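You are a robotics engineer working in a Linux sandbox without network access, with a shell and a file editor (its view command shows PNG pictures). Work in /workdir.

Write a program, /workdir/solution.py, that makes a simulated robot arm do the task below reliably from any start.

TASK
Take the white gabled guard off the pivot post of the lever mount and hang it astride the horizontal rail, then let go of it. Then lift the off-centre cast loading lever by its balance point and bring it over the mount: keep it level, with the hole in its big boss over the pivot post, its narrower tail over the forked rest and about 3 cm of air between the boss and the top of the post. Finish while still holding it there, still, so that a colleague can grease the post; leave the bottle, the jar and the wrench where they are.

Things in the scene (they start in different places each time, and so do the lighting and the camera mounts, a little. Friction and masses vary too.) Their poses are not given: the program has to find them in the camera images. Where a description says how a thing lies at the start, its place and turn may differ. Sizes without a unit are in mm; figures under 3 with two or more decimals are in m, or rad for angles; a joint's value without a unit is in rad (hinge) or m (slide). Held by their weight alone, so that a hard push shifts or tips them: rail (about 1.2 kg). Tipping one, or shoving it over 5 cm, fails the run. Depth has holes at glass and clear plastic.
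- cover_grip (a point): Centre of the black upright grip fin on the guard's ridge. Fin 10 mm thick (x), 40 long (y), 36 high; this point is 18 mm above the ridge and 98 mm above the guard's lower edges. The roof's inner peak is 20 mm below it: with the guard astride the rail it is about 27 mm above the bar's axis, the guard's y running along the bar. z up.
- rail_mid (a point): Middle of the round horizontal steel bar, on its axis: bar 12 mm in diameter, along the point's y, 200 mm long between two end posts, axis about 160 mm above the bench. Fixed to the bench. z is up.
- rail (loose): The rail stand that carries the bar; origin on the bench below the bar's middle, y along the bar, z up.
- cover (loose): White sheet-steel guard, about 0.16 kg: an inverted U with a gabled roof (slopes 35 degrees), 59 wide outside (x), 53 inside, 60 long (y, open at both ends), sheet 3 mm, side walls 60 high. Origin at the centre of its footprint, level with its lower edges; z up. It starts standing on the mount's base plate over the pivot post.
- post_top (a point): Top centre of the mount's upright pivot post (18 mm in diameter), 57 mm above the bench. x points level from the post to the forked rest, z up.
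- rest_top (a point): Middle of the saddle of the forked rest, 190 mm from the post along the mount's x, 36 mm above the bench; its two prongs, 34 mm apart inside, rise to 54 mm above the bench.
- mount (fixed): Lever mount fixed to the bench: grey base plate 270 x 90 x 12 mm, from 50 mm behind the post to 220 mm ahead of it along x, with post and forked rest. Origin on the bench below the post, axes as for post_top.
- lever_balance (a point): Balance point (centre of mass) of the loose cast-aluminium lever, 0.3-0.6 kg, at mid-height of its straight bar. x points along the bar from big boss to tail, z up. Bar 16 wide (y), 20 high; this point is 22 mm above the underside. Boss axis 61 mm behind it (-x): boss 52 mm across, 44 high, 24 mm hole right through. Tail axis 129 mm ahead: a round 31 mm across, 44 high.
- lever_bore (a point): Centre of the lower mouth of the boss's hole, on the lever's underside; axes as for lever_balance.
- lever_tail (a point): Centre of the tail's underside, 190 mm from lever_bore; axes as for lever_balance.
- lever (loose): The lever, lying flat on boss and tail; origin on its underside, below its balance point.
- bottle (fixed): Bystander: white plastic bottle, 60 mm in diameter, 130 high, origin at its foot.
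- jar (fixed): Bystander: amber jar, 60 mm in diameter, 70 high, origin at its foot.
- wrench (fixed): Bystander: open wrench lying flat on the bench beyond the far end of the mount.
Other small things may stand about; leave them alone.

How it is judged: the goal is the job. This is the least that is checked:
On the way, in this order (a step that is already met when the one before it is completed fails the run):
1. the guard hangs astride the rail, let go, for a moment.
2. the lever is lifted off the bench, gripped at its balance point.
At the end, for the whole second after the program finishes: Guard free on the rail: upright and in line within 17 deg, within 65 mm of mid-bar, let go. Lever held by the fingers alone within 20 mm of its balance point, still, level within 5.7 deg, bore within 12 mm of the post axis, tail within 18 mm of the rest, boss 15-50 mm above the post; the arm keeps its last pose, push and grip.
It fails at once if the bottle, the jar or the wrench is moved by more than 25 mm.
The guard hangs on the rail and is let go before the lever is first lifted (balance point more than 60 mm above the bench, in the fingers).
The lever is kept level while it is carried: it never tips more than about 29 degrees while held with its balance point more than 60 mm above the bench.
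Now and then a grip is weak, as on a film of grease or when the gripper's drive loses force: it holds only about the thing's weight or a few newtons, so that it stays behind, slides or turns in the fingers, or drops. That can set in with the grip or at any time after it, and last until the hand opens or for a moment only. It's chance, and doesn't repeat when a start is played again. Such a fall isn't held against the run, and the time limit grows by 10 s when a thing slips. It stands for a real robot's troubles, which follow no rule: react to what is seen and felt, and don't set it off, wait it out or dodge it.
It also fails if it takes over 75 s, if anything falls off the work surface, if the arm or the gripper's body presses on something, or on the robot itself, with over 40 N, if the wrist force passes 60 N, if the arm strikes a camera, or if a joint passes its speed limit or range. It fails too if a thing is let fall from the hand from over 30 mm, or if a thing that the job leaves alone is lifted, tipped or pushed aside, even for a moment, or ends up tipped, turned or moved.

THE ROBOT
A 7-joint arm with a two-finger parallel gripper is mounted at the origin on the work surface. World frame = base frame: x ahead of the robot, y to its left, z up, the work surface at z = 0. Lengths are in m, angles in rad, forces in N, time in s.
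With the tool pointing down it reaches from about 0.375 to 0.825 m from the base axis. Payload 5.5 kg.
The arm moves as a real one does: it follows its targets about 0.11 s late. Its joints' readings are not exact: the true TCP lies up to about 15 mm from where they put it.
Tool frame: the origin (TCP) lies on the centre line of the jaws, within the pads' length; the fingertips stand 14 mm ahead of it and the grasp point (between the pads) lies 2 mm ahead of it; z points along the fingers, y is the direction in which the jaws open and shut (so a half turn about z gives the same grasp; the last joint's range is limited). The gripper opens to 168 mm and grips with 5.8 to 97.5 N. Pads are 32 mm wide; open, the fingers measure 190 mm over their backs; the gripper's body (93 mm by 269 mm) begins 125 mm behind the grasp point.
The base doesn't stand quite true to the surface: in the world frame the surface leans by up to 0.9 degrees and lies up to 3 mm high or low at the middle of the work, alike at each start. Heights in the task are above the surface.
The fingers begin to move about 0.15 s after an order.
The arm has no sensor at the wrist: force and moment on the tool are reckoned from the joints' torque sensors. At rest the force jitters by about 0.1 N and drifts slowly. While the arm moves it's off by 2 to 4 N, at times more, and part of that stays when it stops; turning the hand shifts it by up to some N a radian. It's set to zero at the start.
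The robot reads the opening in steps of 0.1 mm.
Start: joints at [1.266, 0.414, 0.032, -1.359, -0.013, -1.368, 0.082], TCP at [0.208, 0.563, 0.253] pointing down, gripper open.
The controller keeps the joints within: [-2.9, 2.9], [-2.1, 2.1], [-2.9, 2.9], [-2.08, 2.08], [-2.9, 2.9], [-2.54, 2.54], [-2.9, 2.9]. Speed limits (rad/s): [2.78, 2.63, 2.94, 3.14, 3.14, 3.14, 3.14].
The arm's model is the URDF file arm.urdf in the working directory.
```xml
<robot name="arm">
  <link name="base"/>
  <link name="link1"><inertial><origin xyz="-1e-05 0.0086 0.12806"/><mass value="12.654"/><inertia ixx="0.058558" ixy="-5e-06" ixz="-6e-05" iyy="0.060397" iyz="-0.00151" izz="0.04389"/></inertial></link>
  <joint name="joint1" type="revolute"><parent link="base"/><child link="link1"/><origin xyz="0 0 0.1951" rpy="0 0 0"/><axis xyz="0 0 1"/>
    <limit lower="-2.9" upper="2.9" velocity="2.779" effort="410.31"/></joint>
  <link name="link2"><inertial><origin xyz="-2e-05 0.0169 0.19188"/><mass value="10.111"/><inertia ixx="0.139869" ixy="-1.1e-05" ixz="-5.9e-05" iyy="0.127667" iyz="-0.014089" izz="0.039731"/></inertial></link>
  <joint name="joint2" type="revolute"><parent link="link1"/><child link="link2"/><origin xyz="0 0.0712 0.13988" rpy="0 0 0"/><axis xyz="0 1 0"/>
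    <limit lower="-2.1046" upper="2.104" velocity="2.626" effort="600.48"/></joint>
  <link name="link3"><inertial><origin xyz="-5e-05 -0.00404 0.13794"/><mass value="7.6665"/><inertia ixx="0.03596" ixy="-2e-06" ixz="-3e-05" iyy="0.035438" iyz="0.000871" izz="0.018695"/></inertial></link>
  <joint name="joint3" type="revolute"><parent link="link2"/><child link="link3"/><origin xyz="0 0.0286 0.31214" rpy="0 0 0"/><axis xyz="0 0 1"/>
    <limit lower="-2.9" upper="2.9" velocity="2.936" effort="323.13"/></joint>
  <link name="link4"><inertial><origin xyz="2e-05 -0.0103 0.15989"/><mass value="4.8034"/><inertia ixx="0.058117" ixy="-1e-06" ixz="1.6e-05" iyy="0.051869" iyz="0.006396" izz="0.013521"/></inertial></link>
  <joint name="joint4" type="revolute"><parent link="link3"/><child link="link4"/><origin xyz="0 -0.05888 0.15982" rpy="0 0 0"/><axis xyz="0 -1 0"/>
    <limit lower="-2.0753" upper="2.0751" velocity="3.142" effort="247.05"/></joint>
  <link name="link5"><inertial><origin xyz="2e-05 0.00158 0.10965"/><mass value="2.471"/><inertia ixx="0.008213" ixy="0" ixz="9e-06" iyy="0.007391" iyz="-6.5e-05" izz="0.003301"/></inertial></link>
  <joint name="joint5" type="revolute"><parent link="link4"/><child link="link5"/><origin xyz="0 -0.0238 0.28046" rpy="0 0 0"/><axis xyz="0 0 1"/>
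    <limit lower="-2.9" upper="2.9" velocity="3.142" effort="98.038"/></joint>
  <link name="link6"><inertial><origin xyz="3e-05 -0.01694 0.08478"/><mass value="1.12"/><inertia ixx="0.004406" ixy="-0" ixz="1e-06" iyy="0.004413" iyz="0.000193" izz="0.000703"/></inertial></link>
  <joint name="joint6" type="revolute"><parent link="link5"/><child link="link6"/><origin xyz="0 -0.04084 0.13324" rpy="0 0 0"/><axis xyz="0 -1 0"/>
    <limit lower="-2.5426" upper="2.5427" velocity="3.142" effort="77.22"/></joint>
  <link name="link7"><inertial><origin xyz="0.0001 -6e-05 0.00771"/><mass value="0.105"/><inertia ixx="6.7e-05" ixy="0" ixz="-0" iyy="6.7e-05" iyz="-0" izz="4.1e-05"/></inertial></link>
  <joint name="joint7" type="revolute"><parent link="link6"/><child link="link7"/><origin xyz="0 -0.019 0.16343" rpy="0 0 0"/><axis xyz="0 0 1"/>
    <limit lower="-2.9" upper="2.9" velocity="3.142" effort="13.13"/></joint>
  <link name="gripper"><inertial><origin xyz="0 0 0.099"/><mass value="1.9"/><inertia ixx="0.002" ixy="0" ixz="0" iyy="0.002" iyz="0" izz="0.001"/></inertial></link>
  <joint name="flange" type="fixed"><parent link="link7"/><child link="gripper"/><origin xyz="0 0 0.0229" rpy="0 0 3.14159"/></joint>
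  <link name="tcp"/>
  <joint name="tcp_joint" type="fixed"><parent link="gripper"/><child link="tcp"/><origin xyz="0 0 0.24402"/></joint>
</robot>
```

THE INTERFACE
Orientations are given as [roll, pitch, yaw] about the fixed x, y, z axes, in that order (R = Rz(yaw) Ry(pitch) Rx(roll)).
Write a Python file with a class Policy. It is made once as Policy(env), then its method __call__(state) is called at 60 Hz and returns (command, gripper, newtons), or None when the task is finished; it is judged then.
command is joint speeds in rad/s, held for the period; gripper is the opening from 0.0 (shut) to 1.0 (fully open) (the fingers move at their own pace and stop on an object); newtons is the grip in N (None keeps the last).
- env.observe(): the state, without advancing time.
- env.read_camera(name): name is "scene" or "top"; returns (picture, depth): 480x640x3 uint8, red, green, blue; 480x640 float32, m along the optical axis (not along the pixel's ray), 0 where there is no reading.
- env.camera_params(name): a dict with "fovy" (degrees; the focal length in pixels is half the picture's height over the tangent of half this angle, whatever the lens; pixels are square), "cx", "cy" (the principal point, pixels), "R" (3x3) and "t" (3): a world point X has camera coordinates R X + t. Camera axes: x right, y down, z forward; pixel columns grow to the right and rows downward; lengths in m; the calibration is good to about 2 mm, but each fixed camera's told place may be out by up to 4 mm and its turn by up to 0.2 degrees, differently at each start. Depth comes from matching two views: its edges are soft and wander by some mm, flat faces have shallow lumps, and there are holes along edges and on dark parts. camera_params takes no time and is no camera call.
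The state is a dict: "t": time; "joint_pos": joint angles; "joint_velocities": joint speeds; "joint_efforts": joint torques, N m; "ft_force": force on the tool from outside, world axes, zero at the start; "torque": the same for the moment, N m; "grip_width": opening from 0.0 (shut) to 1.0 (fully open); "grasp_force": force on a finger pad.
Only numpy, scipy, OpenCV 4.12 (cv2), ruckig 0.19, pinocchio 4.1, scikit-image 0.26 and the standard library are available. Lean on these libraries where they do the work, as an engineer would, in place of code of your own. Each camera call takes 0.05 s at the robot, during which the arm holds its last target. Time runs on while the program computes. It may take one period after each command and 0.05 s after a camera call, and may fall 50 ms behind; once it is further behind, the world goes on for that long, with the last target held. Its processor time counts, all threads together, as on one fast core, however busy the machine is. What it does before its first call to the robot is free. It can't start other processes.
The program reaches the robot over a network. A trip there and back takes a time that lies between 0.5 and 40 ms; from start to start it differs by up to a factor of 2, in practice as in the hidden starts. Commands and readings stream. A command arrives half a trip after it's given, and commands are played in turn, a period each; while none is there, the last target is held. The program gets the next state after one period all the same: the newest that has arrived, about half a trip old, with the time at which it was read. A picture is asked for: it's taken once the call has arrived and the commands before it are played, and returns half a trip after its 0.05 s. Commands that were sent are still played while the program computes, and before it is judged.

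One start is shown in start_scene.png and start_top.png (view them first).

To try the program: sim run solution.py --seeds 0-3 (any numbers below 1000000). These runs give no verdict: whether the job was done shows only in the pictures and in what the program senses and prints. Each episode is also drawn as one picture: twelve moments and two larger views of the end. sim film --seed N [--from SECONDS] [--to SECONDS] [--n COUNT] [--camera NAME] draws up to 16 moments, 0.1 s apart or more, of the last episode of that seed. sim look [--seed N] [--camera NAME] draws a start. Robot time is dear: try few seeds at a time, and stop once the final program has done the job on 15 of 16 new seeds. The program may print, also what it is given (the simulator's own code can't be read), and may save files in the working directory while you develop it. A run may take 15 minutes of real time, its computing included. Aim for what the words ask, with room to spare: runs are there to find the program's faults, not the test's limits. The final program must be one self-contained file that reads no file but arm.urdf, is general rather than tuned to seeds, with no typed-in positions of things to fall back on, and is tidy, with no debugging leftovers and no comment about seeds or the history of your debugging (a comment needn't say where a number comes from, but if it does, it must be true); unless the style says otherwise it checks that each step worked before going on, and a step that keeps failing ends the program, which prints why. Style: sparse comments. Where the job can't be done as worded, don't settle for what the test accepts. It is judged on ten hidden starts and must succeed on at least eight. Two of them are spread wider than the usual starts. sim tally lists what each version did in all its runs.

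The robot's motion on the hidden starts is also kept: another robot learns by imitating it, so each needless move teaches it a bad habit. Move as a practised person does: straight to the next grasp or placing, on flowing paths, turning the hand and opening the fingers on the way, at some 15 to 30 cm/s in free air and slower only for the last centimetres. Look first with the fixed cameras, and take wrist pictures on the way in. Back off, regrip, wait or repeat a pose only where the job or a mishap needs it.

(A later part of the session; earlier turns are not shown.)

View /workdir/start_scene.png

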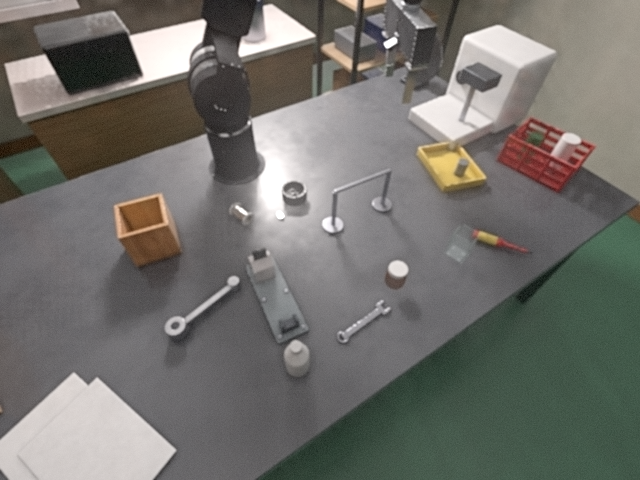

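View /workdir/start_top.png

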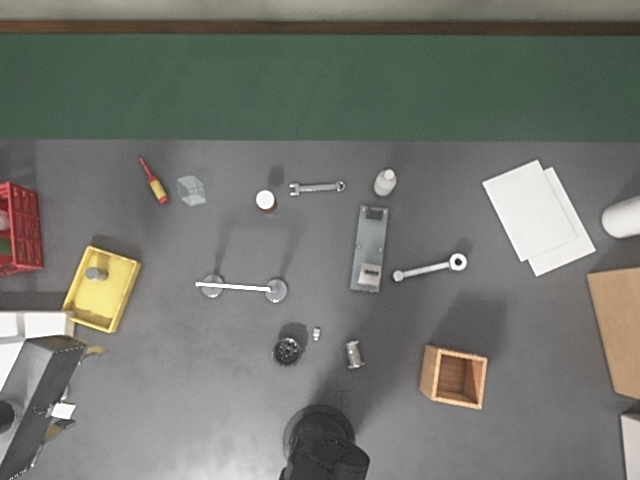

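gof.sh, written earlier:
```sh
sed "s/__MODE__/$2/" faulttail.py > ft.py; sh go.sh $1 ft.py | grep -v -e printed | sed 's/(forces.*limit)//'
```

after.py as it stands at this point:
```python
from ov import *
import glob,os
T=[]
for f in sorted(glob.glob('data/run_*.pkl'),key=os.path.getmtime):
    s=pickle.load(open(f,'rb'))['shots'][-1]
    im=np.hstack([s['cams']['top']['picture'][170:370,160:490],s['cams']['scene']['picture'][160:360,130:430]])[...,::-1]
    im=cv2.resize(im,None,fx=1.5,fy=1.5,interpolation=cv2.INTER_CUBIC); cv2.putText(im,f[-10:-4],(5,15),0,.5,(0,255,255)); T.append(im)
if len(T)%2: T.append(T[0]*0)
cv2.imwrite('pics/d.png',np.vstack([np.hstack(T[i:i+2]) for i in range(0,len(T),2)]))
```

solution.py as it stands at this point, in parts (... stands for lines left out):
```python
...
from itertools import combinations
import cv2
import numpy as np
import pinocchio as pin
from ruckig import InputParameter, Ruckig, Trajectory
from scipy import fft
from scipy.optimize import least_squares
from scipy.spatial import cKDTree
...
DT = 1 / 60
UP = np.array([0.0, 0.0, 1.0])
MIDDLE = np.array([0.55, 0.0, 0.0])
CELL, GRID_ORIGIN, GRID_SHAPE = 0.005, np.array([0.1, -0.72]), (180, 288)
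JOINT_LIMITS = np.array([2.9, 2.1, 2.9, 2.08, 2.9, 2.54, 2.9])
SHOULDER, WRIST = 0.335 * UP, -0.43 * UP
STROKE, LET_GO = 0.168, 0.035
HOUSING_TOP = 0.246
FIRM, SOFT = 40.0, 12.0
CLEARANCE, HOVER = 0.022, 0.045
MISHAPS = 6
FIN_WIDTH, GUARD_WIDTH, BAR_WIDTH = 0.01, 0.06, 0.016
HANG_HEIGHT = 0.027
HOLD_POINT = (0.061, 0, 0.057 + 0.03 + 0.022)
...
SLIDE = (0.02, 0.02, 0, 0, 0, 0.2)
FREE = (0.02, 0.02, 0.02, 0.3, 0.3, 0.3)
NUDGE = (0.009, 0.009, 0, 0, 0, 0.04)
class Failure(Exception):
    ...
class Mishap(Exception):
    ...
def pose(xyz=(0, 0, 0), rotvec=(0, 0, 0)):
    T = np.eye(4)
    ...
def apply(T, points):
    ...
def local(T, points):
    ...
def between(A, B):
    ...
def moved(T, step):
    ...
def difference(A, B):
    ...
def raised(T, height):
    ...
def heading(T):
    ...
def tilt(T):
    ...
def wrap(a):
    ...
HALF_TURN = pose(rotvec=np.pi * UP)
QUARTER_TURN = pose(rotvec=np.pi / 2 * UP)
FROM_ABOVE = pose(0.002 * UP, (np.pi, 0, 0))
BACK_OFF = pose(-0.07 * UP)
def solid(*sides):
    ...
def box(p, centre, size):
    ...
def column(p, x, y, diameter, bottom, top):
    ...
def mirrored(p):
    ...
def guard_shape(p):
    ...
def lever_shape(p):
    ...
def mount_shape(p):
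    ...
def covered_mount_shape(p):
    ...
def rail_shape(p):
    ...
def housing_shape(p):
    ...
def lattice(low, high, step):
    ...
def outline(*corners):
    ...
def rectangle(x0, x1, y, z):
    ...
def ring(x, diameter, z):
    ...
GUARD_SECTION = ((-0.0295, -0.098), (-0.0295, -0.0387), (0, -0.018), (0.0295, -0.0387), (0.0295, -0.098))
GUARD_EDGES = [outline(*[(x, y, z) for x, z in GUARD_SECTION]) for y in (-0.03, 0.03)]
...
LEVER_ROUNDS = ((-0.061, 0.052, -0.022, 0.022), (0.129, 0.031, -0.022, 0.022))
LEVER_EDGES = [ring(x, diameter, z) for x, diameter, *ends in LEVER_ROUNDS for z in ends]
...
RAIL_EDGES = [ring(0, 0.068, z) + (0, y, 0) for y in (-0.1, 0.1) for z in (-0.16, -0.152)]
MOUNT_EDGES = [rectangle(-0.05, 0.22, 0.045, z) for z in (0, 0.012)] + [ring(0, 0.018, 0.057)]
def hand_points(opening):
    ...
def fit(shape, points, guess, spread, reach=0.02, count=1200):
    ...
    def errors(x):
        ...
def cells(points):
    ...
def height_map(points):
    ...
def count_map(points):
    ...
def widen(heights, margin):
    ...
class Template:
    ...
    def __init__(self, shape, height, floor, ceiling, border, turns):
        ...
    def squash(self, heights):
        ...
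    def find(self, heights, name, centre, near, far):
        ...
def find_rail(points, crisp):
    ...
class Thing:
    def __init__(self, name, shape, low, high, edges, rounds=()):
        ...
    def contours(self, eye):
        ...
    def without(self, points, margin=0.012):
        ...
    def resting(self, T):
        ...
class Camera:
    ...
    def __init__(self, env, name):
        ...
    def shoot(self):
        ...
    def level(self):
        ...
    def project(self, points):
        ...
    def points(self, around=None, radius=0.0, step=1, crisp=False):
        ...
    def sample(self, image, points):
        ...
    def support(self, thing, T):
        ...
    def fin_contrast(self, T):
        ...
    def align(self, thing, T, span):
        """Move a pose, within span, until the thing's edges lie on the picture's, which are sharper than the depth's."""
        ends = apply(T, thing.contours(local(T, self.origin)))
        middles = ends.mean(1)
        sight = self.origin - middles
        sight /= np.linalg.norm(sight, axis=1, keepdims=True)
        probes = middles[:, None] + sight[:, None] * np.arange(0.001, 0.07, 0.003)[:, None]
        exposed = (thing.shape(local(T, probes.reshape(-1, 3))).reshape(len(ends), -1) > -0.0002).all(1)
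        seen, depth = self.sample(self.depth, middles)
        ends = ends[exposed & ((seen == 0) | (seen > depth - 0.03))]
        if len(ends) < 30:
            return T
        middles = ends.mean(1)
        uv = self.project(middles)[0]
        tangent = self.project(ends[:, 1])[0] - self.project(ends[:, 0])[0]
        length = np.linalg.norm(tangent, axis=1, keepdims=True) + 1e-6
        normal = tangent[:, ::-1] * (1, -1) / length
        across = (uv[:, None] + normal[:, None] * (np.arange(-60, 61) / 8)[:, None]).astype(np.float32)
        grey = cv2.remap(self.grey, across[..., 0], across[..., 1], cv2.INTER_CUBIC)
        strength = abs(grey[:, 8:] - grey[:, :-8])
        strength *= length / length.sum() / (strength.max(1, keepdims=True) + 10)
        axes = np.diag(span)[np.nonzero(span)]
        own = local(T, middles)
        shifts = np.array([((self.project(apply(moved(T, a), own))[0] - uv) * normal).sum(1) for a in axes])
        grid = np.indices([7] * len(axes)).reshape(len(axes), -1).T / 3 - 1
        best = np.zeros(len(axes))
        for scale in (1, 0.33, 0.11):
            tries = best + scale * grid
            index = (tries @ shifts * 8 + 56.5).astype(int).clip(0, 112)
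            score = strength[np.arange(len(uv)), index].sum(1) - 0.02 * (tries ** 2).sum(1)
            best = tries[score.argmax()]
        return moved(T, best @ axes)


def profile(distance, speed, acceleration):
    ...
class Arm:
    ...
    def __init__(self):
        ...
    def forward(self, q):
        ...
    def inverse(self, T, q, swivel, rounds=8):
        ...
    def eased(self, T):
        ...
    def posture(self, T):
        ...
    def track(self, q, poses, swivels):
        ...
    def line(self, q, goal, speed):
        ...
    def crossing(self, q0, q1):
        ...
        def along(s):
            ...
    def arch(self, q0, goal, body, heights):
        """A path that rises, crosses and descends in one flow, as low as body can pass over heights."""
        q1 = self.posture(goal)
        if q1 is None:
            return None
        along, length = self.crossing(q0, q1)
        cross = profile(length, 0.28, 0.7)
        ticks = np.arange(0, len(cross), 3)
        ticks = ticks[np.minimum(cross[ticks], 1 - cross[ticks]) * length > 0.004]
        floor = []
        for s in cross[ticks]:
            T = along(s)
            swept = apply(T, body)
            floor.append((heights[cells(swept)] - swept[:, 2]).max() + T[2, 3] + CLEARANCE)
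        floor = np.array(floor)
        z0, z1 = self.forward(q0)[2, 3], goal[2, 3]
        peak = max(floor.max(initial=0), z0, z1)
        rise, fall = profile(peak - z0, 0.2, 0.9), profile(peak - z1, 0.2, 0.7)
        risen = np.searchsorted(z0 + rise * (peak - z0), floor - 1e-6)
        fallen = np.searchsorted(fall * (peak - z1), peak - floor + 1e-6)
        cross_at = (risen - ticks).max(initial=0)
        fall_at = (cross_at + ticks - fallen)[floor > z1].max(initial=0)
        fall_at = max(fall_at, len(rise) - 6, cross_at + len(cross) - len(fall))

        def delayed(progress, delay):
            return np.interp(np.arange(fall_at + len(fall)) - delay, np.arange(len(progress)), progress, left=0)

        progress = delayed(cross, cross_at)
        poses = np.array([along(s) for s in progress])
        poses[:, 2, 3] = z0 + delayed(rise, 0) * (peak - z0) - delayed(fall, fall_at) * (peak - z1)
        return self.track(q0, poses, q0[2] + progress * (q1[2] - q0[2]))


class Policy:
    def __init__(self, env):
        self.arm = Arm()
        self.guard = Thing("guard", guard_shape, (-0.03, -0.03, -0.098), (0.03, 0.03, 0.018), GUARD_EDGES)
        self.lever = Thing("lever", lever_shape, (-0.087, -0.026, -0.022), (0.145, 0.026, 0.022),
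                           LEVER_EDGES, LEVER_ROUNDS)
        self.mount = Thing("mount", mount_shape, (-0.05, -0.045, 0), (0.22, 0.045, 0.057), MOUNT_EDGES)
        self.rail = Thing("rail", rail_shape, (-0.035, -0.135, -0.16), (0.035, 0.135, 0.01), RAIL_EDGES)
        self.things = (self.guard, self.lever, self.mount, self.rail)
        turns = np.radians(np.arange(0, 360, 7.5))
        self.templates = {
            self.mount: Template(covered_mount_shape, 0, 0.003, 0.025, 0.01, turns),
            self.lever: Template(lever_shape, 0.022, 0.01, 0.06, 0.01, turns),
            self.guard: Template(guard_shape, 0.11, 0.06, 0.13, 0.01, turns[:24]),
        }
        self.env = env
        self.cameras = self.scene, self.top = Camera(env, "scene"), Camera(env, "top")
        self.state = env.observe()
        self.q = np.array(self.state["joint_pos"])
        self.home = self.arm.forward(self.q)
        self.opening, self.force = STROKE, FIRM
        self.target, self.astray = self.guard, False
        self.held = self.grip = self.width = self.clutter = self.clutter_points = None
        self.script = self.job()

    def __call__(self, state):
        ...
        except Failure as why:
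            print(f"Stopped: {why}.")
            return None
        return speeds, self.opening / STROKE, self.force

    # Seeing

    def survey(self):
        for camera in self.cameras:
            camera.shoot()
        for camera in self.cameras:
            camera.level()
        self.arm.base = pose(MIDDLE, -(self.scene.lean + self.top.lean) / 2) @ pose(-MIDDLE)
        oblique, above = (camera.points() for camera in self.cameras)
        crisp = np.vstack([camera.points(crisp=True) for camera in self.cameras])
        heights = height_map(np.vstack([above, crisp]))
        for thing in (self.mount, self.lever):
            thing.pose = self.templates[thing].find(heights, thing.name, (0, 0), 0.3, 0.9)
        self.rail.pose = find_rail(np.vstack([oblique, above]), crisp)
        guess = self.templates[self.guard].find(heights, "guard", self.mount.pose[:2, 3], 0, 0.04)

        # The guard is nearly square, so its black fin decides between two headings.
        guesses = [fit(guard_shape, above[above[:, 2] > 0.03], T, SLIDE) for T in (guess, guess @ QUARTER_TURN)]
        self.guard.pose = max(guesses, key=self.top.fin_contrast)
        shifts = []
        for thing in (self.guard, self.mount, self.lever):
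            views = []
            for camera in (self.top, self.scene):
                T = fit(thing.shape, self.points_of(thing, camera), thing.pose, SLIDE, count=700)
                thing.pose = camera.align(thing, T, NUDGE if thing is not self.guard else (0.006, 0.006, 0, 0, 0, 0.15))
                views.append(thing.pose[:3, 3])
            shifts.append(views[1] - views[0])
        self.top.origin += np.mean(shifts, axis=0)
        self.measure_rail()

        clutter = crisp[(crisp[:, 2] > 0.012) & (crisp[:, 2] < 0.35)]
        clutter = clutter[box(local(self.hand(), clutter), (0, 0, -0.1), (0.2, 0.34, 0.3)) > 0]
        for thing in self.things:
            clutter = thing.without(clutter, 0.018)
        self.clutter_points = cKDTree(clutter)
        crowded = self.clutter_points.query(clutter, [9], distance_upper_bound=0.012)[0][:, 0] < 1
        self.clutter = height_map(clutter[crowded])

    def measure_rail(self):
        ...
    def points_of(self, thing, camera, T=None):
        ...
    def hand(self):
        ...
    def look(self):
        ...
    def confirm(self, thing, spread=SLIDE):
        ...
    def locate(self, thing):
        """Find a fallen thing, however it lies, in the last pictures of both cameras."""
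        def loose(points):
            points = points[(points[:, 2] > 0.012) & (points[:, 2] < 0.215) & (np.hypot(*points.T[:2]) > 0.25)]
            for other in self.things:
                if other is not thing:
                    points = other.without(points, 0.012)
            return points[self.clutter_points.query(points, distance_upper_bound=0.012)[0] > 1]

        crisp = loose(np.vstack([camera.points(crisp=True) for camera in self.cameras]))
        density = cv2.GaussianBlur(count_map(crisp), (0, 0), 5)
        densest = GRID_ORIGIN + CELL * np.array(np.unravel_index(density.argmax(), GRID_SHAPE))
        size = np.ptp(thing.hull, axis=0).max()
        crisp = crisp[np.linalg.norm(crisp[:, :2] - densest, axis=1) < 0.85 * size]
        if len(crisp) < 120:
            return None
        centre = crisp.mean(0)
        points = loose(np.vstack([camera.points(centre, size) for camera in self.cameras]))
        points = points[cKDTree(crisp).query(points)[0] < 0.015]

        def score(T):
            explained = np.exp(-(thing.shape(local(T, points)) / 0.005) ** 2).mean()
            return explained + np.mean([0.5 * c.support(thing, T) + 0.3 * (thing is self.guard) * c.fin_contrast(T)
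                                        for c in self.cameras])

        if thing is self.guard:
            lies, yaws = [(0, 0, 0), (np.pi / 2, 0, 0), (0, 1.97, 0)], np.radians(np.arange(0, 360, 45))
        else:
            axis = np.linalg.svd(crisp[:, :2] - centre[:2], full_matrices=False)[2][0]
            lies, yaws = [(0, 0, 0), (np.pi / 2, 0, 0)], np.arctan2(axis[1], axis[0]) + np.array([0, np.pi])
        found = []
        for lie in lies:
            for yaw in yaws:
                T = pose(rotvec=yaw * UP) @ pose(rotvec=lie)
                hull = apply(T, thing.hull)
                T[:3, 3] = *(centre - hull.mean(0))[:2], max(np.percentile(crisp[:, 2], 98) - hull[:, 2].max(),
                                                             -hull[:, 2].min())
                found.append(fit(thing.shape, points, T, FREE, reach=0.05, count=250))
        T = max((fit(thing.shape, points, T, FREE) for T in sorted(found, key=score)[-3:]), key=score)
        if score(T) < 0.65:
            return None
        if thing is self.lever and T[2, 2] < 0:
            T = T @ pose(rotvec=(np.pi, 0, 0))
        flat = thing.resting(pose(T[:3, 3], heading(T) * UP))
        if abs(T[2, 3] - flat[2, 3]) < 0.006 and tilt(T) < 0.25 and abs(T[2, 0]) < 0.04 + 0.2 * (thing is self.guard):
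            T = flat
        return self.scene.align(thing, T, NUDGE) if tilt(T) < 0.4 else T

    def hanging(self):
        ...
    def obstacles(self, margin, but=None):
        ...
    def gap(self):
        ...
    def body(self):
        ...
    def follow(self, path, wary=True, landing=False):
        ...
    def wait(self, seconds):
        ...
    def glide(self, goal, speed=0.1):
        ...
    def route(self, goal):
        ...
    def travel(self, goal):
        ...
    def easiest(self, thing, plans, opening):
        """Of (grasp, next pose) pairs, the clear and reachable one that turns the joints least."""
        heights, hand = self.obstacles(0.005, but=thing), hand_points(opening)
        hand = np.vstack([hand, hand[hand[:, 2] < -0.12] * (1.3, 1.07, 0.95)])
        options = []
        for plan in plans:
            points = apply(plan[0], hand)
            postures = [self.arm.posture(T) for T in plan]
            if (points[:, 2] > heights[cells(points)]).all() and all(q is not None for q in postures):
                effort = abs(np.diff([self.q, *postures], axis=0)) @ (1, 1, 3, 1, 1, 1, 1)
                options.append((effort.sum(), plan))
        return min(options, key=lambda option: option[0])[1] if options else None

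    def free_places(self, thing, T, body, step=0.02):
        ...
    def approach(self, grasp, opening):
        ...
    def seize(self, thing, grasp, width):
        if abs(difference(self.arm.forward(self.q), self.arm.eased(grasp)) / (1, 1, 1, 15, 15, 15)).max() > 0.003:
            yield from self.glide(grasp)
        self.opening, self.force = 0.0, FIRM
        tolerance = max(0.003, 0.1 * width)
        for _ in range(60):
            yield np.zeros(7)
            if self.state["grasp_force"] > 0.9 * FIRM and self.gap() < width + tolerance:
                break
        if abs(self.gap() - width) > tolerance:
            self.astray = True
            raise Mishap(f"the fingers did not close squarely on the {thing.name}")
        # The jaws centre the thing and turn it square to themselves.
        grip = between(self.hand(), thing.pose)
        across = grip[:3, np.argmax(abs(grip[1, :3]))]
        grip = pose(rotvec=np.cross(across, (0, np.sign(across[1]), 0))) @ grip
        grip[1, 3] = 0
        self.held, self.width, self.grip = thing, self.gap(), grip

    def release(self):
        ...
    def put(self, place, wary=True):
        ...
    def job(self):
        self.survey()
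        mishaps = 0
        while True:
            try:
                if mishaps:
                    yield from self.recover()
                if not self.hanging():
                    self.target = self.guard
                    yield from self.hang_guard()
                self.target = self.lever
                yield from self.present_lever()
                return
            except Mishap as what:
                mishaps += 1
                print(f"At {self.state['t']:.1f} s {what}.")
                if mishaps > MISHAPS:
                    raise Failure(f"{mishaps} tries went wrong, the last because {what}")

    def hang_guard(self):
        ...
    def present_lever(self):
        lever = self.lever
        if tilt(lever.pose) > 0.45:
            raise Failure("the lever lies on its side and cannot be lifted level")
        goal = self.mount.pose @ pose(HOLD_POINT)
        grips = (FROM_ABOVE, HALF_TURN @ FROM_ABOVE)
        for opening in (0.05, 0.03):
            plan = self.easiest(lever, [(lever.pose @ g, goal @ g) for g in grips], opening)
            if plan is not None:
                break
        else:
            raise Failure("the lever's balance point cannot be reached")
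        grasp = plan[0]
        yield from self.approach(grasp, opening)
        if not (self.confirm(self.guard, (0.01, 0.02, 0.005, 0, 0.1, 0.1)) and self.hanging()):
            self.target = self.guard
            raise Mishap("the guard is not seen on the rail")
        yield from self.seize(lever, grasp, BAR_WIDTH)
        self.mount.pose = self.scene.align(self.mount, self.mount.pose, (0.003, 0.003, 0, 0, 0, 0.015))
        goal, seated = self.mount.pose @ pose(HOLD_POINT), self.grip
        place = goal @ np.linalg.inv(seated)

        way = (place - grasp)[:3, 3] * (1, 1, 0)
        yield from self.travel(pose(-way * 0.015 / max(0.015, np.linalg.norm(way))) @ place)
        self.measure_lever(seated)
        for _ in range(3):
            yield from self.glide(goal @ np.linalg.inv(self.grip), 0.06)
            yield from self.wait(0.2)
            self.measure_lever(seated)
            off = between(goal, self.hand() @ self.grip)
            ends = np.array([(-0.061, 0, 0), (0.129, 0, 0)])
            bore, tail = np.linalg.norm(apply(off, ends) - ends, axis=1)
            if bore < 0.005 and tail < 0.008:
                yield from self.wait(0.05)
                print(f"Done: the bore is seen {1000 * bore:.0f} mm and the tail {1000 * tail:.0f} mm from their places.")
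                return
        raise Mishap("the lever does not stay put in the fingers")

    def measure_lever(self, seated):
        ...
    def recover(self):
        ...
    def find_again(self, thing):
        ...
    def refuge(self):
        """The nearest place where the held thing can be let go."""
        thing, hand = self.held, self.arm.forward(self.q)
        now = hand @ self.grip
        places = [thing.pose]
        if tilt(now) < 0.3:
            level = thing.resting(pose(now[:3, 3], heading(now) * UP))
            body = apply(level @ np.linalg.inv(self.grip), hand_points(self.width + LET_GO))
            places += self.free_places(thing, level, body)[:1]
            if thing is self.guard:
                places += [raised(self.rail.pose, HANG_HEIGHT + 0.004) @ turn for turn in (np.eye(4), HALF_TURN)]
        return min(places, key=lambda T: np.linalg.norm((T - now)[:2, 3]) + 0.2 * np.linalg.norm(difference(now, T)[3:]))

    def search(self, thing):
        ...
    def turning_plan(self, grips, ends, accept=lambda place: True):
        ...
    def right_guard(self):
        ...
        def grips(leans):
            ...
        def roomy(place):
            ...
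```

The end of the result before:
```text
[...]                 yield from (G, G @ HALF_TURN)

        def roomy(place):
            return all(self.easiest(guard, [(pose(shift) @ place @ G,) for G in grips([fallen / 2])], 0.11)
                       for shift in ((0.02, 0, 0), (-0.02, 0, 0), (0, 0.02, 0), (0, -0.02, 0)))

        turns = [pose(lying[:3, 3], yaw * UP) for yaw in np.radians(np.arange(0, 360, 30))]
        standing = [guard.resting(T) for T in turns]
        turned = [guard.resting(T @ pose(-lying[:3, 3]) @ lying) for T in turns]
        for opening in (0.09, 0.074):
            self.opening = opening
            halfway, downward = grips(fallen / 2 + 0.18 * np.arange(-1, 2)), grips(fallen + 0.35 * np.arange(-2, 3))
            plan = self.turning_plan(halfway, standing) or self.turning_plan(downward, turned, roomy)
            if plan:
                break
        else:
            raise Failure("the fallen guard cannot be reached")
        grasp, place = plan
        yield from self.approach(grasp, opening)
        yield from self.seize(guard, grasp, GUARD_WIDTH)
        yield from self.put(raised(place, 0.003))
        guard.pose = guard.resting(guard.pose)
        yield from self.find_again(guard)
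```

```bash
cd /workdir; python3 - <<'E'
s=open('solution.py').read()
def rep(a,b):
    global s
    assert s.count(a)==1,a
    s=s.replace(a,b)
rep('''        if abs(difference(self.arm.forward(self.q), self.arm.eased(grasp)) / (1, 1, 1, 15, 15, 15)).max() > 0.003:
''','''        step = difference(self.arm.forward(self.q), self.arm.eased(grasp))
        if abs(step[:3]).max() > 0.004 or abs(step[3:]).max() > 0.1:
''')
rep("Move a pose, within span, until the thing's edges lie on the picture's, which are sharper than the depth's.","Move a pose, within span, until the thing's edges lie on those in the picture.")
rep('''f"Done: the bore is seen {1000 * bore:.0f} mm and the tail {1000 * tail:.0f} mm from their places."''','''f"Done: the bore is seen {1000 * bore:.0f} mm off its place, the tail {1000 * tail:.0f} mm."''')
rep('''        return min(places, key=lambda T: np.linalg.norm((T - now)[:2, 3]) + 0.2 * np.linalg.norm(difference(now, T)[3:]))
''','''        return min(places, key=lambda T: np.hypot(*(T - now)[:2, 3]) + 0.2 * np.linalg.norm(difference(now, T)[3:]))
''')
rep('''        self.cameras = self.scene, self.top = Camera(env, "scene"), Camera(env, "top")
''','''        self.cameras = self.scene = self.top = None
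''')
rep('''    def survey(self):
''','''    def survey(self):
        self.cameras = self.scene, self.top = Camera(self.env, "scene"), Camera(self.env, "top")
''')
rep('''        self.survey()
        mishaps = 0
''','''        try:
            self.survey()
        except Failure:
            self.survey()
        mishaps = 0
''')
rep('''        hand = np.vstack([hand, hand[hand[:, 2] < -0.12] * (1.3, 1.07, 0.95)])
''','''        padded_housing = hand[hand[:, 2] < -0.12] * (1.3, 1.07, 0.95)
        hand = np.vstack([hand, padded_housing])
''')
rep('''        if thing is self.lever and T[2, 2] < 0:
''','''        # The lever's two faces look alike, so the upper one is taken as its top.
        if thing is self.lever and T[2, 2] < 0:
''')
rep("cross = profile(length, 0.28, 0.7)","cross = profile(length, 0.27, 0.7)")
open('solution.py','w').write(s)
E
mv data/run_* data/r2/; sh gof.sh 70 "('guard','drop',1,2)" ; sh gof.sh 71 "('lever','drop',1,2)"
cat > sp.py <<'E'
import sys,pickle,numpy as np,cv2,glob
from solution import Arm
A=Arm(); rows=[]
for f in sys.argv[1:]:
    L=pickle.load(open(f,'rb'))['log']; t=np.array([l[0]['t'] for l in L]); P=np.array([A.forward(l[0]['joint_pos'])[:3,3] for l in L]); w=np.array([l[0]['grip_width'] for l in L])
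    v=np.linalg.norm(P[6:]-P[:-6],axis=1)/(t[6:]-t[:-6]); im=np.full((260,1700,3),255,np.uint8)
    for y in(.1,.2,.3): cv2.line(im,(0,int(250-y*650)),(1700,int(250-y*650)),(210,210,210))
    for tt,yy,c in((t[3:-3],v,(0,0,255)),(t,P[:,2],(255,0,0)),(t,w*.168,(0,150,0))): cv2.polylines(im,[np.c_[tt*80,250-yy*650].astype(np.int32)],False,c)
    rows.append(im)
cv2.imwrite('pics/d.png',np.vstack(rows))
E
python3 sp.py data/run_* data/r2/run_99859a.pkl data/r2/run_85a93a.pkl
```

View /workdir/pics/d.png

```text
seed 70: ran (19.47 s, 0.17 s of it while the program computed)
  peaks : {'wrist_N': 9.4, 'joint_speed': 0.26}
    FAULT ('guard', 'drop', 1)
    At 4.9 s the guard slipped out.
    t=17.4 bore [ 6.8 13.1 30.8] tail [ 6.8 13.1] grip [-2.  -0.2  1.7] tilt 0.2
    t=18.1 bore [ 0.3 -0.1 29.3] tail [ 0.3 -0.5] grip [-2.  -0.7  2.4] tilt 0.0
    Done: the bore is seen 1 mm off its place, the tail 1 mm.
    id fd4fb3
seed 70 drawn, picture: /workdir/pics/film_74_70.png
1 run
seed 71: ran (19.27 s, 0.16 s of it while the program computed)
  peaks : {'wrist_N': 7.1, 'joint_speed': 0.41}
    FAULT ('lever', 'drop', 1)
    At 12.9 s the lever slipped out.
    t=17.2 bore [-3.9 13.2 31.3] tail [-3.9 14.2] grip [-0.8 -0.7  1.9] tilt 0.3
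    t=17.9 bore [-0.9 -0.6 29.6] tail [-0.9 -1.6] grip [-2.3 -1.4  1.8] tilt 0.0
    Done: the bore is seen 1 mm off its place, the tail 2 mm.
    id 926863
seed 71 drawn, picture: /workdir/pics/film_75_71.png
1 run
```

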